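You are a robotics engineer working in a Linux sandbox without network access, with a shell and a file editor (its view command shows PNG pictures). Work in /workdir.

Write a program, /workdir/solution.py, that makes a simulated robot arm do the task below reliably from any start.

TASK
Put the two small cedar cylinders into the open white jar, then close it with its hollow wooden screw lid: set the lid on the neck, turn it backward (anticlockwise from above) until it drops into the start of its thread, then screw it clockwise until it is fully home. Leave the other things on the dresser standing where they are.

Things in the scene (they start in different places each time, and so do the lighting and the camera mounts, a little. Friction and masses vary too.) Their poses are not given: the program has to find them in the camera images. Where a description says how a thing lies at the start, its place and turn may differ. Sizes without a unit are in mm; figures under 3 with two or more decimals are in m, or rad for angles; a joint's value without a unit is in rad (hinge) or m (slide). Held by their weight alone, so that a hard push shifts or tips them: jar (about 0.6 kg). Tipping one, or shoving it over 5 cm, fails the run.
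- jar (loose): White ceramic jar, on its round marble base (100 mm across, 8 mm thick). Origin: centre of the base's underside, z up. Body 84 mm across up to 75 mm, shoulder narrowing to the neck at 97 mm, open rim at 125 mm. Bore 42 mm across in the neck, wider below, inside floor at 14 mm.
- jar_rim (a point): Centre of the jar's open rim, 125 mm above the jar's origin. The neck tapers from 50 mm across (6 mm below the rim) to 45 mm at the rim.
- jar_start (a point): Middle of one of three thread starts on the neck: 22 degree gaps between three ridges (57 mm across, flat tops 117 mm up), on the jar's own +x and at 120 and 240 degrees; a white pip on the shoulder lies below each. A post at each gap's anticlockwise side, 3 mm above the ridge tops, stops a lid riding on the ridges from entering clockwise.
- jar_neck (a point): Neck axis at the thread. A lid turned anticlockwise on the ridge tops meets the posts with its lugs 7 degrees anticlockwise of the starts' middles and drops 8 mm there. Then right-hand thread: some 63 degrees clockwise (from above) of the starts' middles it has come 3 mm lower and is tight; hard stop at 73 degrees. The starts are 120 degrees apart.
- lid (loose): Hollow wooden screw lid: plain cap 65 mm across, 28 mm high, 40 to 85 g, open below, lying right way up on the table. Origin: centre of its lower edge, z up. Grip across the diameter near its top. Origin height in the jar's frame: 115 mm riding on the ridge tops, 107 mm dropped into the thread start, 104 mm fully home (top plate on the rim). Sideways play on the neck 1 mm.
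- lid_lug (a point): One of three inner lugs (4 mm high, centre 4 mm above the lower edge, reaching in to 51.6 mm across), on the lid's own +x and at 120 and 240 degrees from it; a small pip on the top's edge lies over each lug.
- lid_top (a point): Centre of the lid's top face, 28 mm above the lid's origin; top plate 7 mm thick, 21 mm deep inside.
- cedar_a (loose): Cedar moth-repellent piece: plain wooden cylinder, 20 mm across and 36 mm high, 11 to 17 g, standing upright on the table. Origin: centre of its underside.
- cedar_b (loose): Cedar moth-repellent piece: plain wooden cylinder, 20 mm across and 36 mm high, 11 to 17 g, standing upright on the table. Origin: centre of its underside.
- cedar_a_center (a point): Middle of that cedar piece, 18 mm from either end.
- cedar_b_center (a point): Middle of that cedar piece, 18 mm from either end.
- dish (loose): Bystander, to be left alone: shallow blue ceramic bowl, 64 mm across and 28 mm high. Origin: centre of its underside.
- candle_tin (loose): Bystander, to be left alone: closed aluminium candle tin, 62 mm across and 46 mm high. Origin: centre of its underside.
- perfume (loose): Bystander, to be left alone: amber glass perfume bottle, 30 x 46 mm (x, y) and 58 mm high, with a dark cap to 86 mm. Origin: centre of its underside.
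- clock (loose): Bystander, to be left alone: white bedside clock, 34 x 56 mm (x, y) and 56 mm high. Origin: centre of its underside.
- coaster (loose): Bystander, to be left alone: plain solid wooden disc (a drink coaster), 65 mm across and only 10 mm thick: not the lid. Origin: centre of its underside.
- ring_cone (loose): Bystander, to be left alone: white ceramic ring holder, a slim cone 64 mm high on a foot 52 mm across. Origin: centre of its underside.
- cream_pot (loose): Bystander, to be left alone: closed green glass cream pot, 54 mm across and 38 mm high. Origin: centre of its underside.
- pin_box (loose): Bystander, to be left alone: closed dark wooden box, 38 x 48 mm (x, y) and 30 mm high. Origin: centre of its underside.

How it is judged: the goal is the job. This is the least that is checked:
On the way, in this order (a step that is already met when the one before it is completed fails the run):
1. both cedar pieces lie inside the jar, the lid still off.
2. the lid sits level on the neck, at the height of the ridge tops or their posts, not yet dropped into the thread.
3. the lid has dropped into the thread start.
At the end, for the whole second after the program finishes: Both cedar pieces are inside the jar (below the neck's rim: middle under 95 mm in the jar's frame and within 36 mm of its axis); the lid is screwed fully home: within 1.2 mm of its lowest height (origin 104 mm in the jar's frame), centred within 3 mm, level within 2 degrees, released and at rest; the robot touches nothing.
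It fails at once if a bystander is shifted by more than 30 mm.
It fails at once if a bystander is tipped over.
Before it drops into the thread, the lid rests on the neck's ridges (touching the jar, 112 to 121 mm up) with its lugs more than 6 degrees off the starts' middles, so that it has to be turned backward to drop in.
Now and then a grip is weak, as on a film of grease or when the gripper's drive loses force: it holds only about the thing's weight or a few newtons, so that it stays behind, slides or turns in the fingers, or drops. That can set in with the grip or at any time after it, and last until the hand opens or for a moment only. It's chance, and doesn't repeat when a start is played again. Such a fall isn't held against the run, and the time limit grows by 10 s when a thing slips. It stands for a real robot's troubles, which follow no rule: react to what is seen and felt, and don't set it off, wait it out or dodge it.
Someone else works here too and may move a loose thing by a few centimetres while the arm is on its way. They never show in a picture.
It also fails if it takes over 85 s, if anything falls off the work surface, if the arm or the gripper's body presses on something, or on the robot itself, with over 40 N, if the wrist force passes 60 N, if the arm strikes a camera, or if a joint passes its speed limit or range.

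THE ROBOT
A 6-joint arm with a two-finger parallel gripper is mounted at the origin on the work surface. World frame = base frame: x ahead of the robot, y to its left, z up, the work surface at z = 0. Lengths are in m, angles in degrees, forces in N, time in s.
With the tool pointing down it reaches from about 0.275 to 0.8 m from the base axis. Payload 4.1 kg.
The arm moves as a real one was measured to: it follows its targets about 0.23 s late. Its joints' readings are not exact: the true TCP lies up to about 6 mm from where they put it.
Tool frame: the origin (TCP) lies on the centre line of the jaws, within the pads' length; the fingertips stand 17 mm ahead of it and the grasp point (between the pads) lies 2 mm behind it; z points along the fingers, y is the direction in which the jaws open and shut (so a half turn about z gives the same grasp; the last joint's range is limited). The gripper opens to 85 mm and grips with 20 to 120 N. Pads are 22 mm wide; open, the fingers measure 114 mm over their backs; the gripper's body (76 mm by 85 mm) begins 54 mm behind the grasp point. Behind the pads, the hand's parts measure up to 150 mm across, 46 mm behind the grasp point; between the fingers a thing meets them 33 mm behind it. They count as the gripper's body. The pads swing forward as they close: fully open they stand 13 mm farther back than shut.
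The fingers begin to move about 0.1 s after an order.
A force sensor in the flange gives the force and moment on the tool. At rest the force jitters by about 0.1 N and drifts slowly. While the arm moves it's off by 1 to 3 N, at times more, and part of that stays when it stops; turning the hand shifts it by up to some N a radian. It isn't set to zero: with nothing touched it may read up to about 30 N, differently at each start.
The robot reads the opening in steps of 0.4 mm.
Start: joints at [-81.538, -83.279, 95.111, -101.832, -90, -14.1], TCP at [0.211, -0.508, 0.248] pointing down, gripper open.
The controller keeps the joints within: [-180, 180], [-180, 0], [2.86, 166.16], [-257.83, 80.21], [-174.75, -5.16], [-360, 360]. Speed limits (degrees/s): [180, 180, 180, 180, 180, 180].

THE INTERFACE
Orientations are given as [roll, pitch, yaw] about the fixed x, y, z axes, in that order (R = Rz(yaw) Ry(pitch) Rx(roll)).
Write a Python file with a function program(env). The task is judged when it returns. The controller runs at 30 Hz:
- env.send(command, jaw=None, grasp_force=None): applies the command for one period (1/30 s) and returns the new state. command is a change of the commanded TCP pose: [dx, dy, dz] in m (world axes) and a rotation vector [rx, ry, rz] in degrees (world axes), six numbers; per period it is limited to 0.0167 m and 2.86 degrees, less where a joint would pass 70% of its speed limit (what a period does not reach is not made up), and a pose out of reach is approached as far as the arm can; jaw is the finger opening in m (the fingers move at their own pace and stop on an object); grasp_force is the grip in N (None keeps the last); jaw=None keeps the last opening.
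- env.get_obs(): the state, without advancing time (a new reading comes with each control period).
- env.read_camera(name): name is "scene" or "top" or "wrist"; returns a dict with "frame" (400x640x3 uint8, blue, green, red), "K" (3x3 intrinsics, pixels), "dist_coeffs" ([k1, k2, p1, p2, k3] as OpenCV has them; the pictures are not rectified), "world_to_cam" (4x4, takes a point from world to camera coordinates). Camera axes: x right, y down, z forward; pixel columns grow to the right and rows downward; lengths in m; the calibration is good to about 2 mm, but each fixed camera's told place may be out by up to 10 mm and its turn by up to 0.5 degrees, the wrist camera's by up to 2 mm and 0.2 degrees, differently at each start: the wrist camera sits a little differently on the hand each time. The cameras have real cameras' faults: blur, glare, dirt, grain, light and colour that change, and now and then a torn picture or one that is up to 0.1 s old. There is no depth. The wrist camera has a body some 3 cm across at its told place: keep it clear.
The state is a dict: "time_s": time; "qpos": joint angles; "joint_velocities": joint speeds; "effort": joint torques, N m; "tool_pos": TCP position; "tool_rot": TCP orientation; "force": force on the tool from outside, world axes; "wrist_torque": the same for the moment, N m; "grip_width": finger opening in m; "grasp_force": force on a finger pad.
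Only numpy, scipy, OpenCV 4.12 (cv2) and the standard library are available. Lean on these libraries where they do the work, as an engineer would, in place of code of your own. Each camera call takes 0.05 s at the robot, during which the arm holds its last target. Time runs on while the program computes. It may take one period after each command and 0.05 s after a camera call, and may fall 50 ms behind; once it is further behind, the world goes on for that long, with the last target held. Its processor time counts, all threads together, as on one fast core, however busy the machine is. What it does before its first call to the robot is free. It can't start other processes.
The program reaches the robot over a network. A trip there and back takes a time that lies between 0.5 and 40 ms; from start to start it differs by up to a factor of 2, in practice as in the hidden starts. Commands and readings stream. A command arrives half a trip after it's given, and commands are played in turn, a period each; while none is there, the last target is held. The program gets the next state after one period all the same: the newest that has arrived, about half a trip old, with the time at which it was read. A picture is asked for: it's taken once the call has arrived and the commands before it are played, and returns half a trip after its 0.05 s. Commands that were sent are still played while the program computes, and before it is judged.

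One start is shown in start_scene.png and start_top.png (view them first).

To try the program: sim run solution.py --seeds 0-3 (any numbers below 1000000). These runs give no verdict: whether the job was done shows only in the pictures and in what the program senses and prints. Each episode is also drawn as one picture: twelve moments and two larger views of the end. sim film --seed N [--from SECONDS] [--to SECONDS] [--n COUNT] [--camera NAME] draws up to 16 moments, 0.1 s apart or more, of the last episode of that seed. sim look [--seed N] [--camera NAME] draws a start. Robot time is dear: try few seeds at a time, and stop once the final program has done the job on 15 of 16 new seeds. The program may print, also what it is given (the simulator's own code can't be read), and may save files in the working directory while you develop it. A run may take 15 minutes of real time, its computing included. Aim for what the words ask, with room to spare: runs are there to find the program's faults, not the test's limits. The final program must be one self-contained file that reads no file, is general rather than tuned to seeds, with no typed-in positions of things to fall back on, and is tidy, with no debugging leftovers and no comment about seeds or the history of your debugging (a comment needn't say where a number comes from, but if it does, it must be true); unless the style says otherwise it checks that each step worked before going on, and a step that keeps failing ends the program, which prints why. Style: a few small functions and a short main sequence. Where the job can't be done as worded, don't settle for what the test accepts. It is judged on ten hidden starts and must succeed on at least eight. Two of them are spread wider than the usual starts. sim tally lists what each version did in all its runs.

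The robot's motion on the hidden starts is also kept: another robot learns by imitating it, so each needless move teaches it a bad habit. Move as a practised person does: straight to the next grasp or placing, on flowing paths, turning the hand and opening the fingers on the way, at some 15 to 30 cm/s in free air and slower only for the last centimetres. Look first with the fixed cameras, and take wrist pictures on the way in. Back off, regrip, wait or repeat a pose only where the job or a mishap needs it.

View /workdir/start_scene.png

View /workdir/start_top.png

```bash
cd /workdir; ls -la; sim --help; sim run --help; sim look --help; sim film --help; python3 -V; nproc
```

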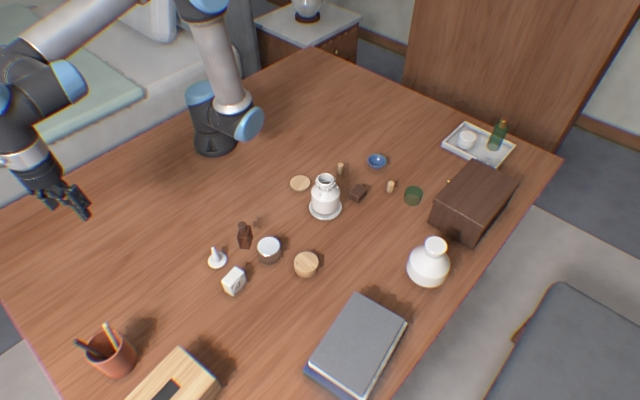

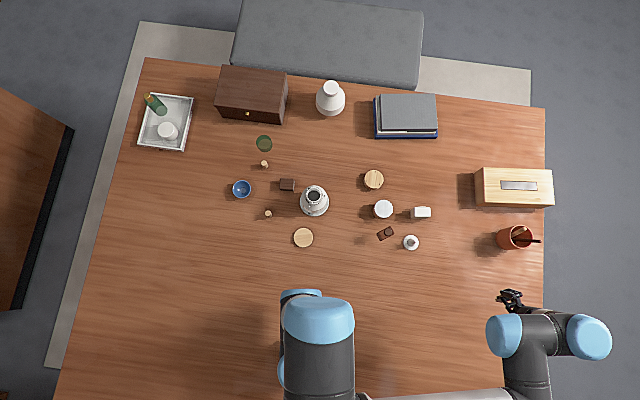

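```text
total 736
drwxr-xr-x  3 agent agent   4096 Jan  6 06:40 .
drwxr-xr-x 23 root  root    4096 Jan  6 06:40 ..
drwxr-xr-x  2 agent agent   4096 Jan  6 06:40 pics
-rw-r--r--  1 agent agent 332768 Jan  1  1970 start_scene.png
-rw-r--r--  1 agent agent 401525 Jan  1  1970 start_top.png
usage: sim [-h] {run,look,film,tally} ...

positional arguments:
  {run,look,film,tally}

options:
  -h, --help            show this help message and exit
usage: sim run [-h] [--seeds SEEDS] [--film] program

positional arguments:
  program

options:
  -h, --help     show this help message and exit
  --seeds SEEDS
  --film
usage: sim look [-h] [--seed SEED] [--camera CAMERA]

options:
  -h, --help       show this help message and exit
  --seed SEED
  --camera CAMERA
usage: sim film [-h] [--seed SEED] [--from START] [--to STOP] [--n N]
                [--camera CAMERA]

options:
  -h, --help       show this help message and exit
  --seed SEED
  --from START
  --to STOP
  --n N
  --camera CAMERA
Python 3.13.15
4
```

```bash
cd /workdir; ls pics; mkdir -p data dev; cat > dev/grab.py <<'E'
import pickle, time, numpy as np, os
def program(env):
    d={n:env.read_camera(n) for n in ("scene","top","wrist")}
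    d['obs']=env.get_obs()
    k=len([f for f in os.listdir('data') if f.startswith('g')])
    pickle.dump(d,open('data/g%d_%d.pkl'%(k,int(time.time()*1000)%100000),'wb'))
    np.set_printoptions(precision=4,suppress=True)
    print(d['obs'])
    for n in ("scene","top","wrist"):
        print(n,{k:v for k,v in d[n].items() if k!='frame'}, np.linalg.inv(d[n]['world_to_cam']))
E
sim run dev/grab.py --seeds 0-1; ls data pics; sim look --seed 2; sim look --seed 2 --camera wrist
```

```text
seed 0: ran (1.47 s)
  peaks (forces smoothed over 0.04 s; joint_speed as a share of its limit): {'wrist_N': 0.02, 'joint_speed': 0.0}
  printed:
    {'time_s': 0.175, 'qpos': array([ -81.5379,  -83.2794,   95.1115, -101.8316,  -90.0002,  -14.1003]), 'joint_velocities': array([ 0.0041,  0.0432, -0.023 ,  0.0005, -0.148 ,  0.0391]), 'effort': array([  0.0242, -28.1752, -22.6344,  -2.5153,   0.0116,  -0.0023]), 'tool_pos': array([ 0.211 , -0.5079,  0.2483]), 'tool_rot': array([179.9999,   0.0005, -67.4376]), 'force': array([ 3.2819,  6.0116, -9.8815]), 'wrist_torque': array([ 0.1847, -0.016 ,  0.0655]), 'grasp_force': 0.0, 'grip_width': 0.08532000000000001}
    scene {'K': array([[391.46,   0.  , 321.97],
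           [  0.  , 391.02, 201.88],
           [  0.  ,   0.  ,   1.  ]]), 'dist_coeffs': array([-0.0517,  0.0628,  0.0005,  0.001 , -0.0213]), 'world_to_cam': array([[ 0.7452,  0.6668,  0.0018, -0.3715],
           [ 0.5097, -0.5679, -0.6463, -0.1887],
           [-0.43  ,  0.4826, -0.763 ,  1.3795],
           [ 0.    ,  0.    ,  0.    ,  1.    ]])} [[ 0.7452  0.5097 -0.43    0.9662]
     [ 0.6668 -0.5679  0.4826 -0.5252]
     [ 0.0018 -0.6463 -0.763   0.9313]
     [ 0.      0.      0.      1.    ]]
    top {'K': array([[366.73,   0.  , 320.78],
           [  0.  , 366.79, 191.74],
           [  0.  ,   0.  ,   1.  ]]), 'dist_coeffs': array([-0.0328,  0.0366, -0.0002,  0.    , -0.0126]), 'world_to_cam': array([[-0.0268, -0.9996, -0.0026,  0.0004],
           [-0.9738,  0.0267, -0.226 ,  0.5213],
           [ 0.226 , -0.0035, -0.9741,  1.1237],
           [ 0.    ,  0.    ,  0.    ,  1.    ]])} [[-0.0268 -0.9738  0.226   0.2537]
     [-0.9996  0.0267 -0.0035 -0.0096]
     [-0.0026 -0.226  -0.9741  1.2125]
     [ 0.      0.      0.      1.    ]]
    wrist {'K': array([[351.7778,   0.    , 317.0556],
           [  0.    , 351.7778, 199.6111],
           [  0.    ,   0.    ,   1.    ]]), 'dist_coeffs': array([0.043, 0.   , 0.   , 0.   , 0.   ]), 'world_to_cam': array([[-0.9233, -0.3842,  0.001 , -0.0034],
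           [-0.3707,  0.8915,  0.2604,  0.4971],
           [-0.1009,  0.24  , -0.9655,  0.522 ],
           [ 0.    ,  0.    ,  0.    ,  1.    ]])} [[-0.9233 -0.3707 -0.1009  0.2338]
     [-0.3842  0.8915  0.24   -0.5698]
     [ 0.001   0.2604 -0.9655  0.3746]
     [ 0.      0.      0.      1.    ]]
seed 1: ran (1.47 s)
  peaks (forces smoothed over 0.04 s; joint_speed as a share of its limit): {'wrist_N': 0.02, 'joint_speed': 0.0}
  printed:
    {'time_s': 0.175, 'qpos': array([ -81.5379,  -83.2801,   95.1108, -101.8322,  -90.0016,  -14.0996]), 'joint_velocities': array([-0.0264, -0.0488, -0.0564,  0.0379, -0.0721,  0.0642]), 'effort': array([ -0.0293, -28.172 , -22.6303,  -2.4901,   0.015 ,   0.0001]), 'tool_pos': array([ 0.211 , -0.5079,  0.2483]), 'tool_rot': array([179.9981,  -0.0012, -67.4383]), 'force': array([ 0.8285, -5.9356, -2.7068]), 'wrist_torque': array([0.0055, 0.0016, 0.0039]), 'grasp_force': 0.0, 'grip_width': 0.08532000000000001}
    scene {'K': array([[391.46,   0.  , 321.97],
           [  0.  , 391.02, 201.88],
           [  0.  ,   0.  ,   1.  ]]), 'dist_coeffs': array([-0.0517,  0.0628,  0.0005,  0.001 , -0.0213]), 'world_to_cam': array([[ 0.7569,  0.6535,  0.0086, -0.3859],
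           [ 0.488 , -0.5564, -0.6725, -0.1792],
           [-0.4347,  0.5132, -0.74  ,  1.3598],
           [ 0.    ,  0.    ,  0.    ,  1.    ]])} [[ 0.7569  0.488  -0.4347  0.9707]
     [ 0.6535 -0.5564  0.5132 -0.5454]
     [ 0.0086 -0.6725 -0.74    0.8891]
     [ 0.      0.      0.      1.    ]]
    top {'K': array([[366.73,   0.  , 320.78],
           [  0.  , 366.79, 191.74],
           [  0.  ,   0.  ,   1.  ]]), 'dist_coeffs': array([-0.0328,  0.0366, -0.0002,  0.    , -0.0126]), 'world_to_cam': array([[-0.0382, -0.9992, -0.0126,  0.0268],
           [-0.9715,  0.0401, -0.2335,  0.5119],
           [ 0.2338,  0.0033, -0.9723,  1.1422],
           [ 0.    ,  0.    ,  0.    ,  1.    ]])} [[-0.0382 -0.9715  0.2338  0.2313]
     [-0.9992  0.0401  0.0033  0.0025]
     [-0.0126 -0.2335 -0.9723  1.2303]
     [ 0.      0.      0.      1.    ]]
    wrist {'K': array([[351.7778,   0.    , 317.0556],
           [  0.    , 351.7778, 199.6111],
           [  0.    ,   0.    ,   1.    ]]), 'dist_coeffs': array([0.043, 0.   , 0.   , 0.   , 0.   ]), 'world_to_cam': array([[-0.9233, -0.3842,  0.001 , -0.0034],
           [-0.3707,  0.8915,  0.2604,  0.4971],
           [-0.1009,  0.24  , -0.9655,  0.522 ],
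           [ 0.    ,  0.    ,  0.    ,  1.    ]])} [[-0.9233 -0.3707 -0.1009  0.2338]
     [-0.3842  0.8915  0.24   -0.5698]
     [ 0.001   0.2604 -0.9655  0.3746]
     [ 0.      0.      0.      1.    ]]
2 run
data:
g0_76376.pkl
g1_76696.pkl

pics:
picture: /workdir/pics/look_1.png
picture: /workdir/pics/look_2.png
```

View /workdir/pics/look_1.png

View /workdir/pics/look_2.png

```bash
cd /workdir; sim tally; cat > dev/v.py <<'E'
import pickle,glob,cv2,numpy as np
rows=[]
for f in sorted(glob.glob('data/g*.pkl')):
    d=pickle.load(open(f,'rb'))
    rows.append(np.hstack([cv2.resize(d['top']['frame'][100:300,170:490],None,fx=3,fy=3,interpolation=cv2.INTER_CUBIC),cv2.resize(d['scene']['frame'][130:330,170:490],None,fx=3,fy=3,interpolation=cv2.INTER_CUBIC)]))
cv2.imwrite('pics/a.png',np.vstack(rows))
E
python3 dev/v.py
```

View /workdir/pics/a.png

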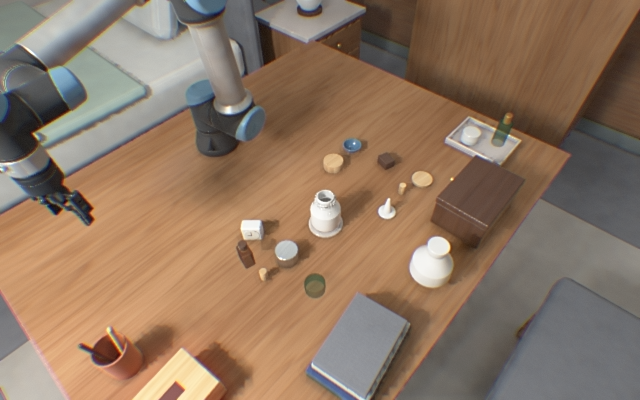

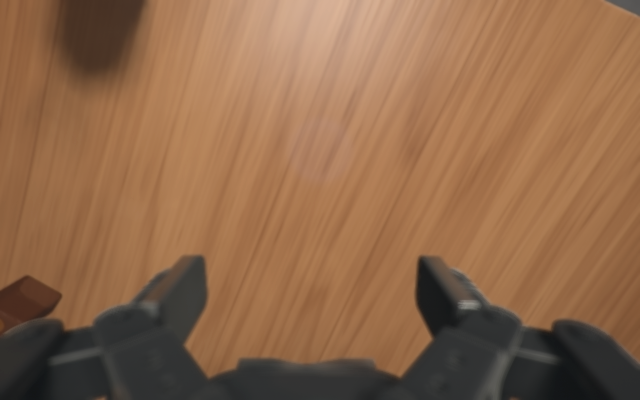

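```text
version 1, dev/grab.py: 2 runs, on seeds 0-1; peak wrist force 0 N, highest fall 0 mm
The program as it stands hasn't run.
```

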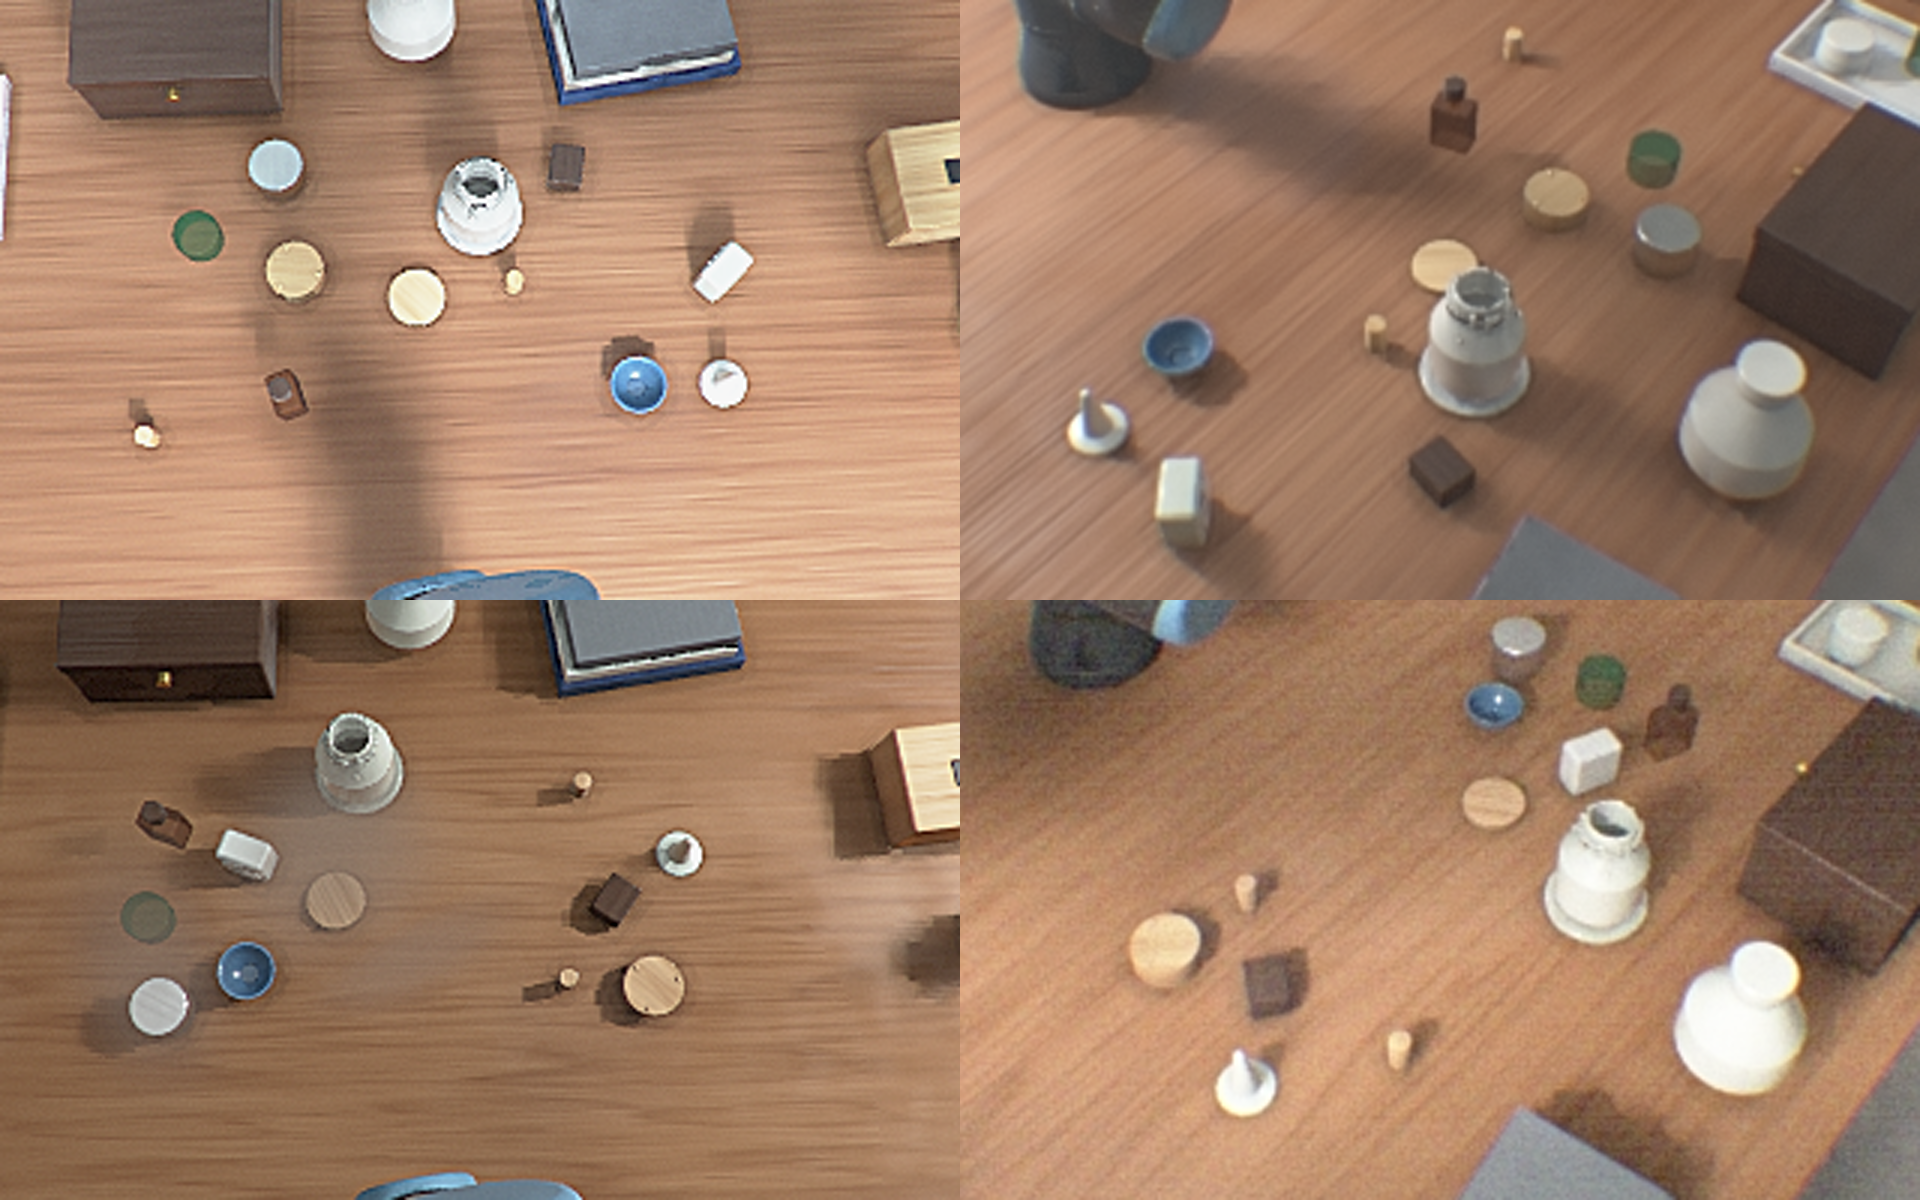

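```bash
cd /workdir; rm data/*; cat > dev/grab.py <<'E'
import pickle, time, numpy as np, os
def program(env):
    d={n:[env.read_camera(n) for _ in range(2)] for n in ("scene","top")}
    k='%d'%(time.time()*1000)
    pickle.dump(d,open('data/g%s.pkl'%k,'wb'))
    print(k)
E
sim run dev/grab.py --seeds 0-23 > data/grab.log; python3 - <<'E'
import re,os
t=open('data/grab.log').read()
for s,k in re.findall(r'seed (\d+):.*?printed:\s+(\d+)',t,re.S): os.rename(f'data/g{k}.pkl',f'data/s{int(s):03d}.pkl')
E
ls data; cat > dev/v.py <<'E'
import pickle,glob,cv2,numpy as np
fs=sorted(glob.glob('data/s*.pkl'))
for n,(a,b) in (('top',(100,160)),('scene',(120,160))):
    im=[pickle.load(open(f,'rb'))[n][0]['frame'][a:a+200,b:b+320] for f in fs]
    cv2.imwrite(f'pics/{n}.png',cv2.resize(np.vstack([np.hstack(im[i:i+4]) for i in range(0,24,4)]),None,fx=1.5,fy=1.5,interpolation=cv2.INTER_CUBIC))
E
python3 dev/v.py
```

View /workdir/pics/top.png

View /workdir/pics/scene.png

```text
grab.log
s000.pkl
s001.pkl
s002.pkl
s003.pkl
s004.pkl
s005.pkl
s006.pkl
s007.pkl
s008.pkl
s009.pkl
s010.pkl
s011.pkl
s012.pkl
s013.pkl
s014.pkl
s015.pkl
s016.pkl
s017.pkl
s018.pkl
s019.pkl
s020.pkl
s021.pkl
s022.pkl
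s023.pkl
```

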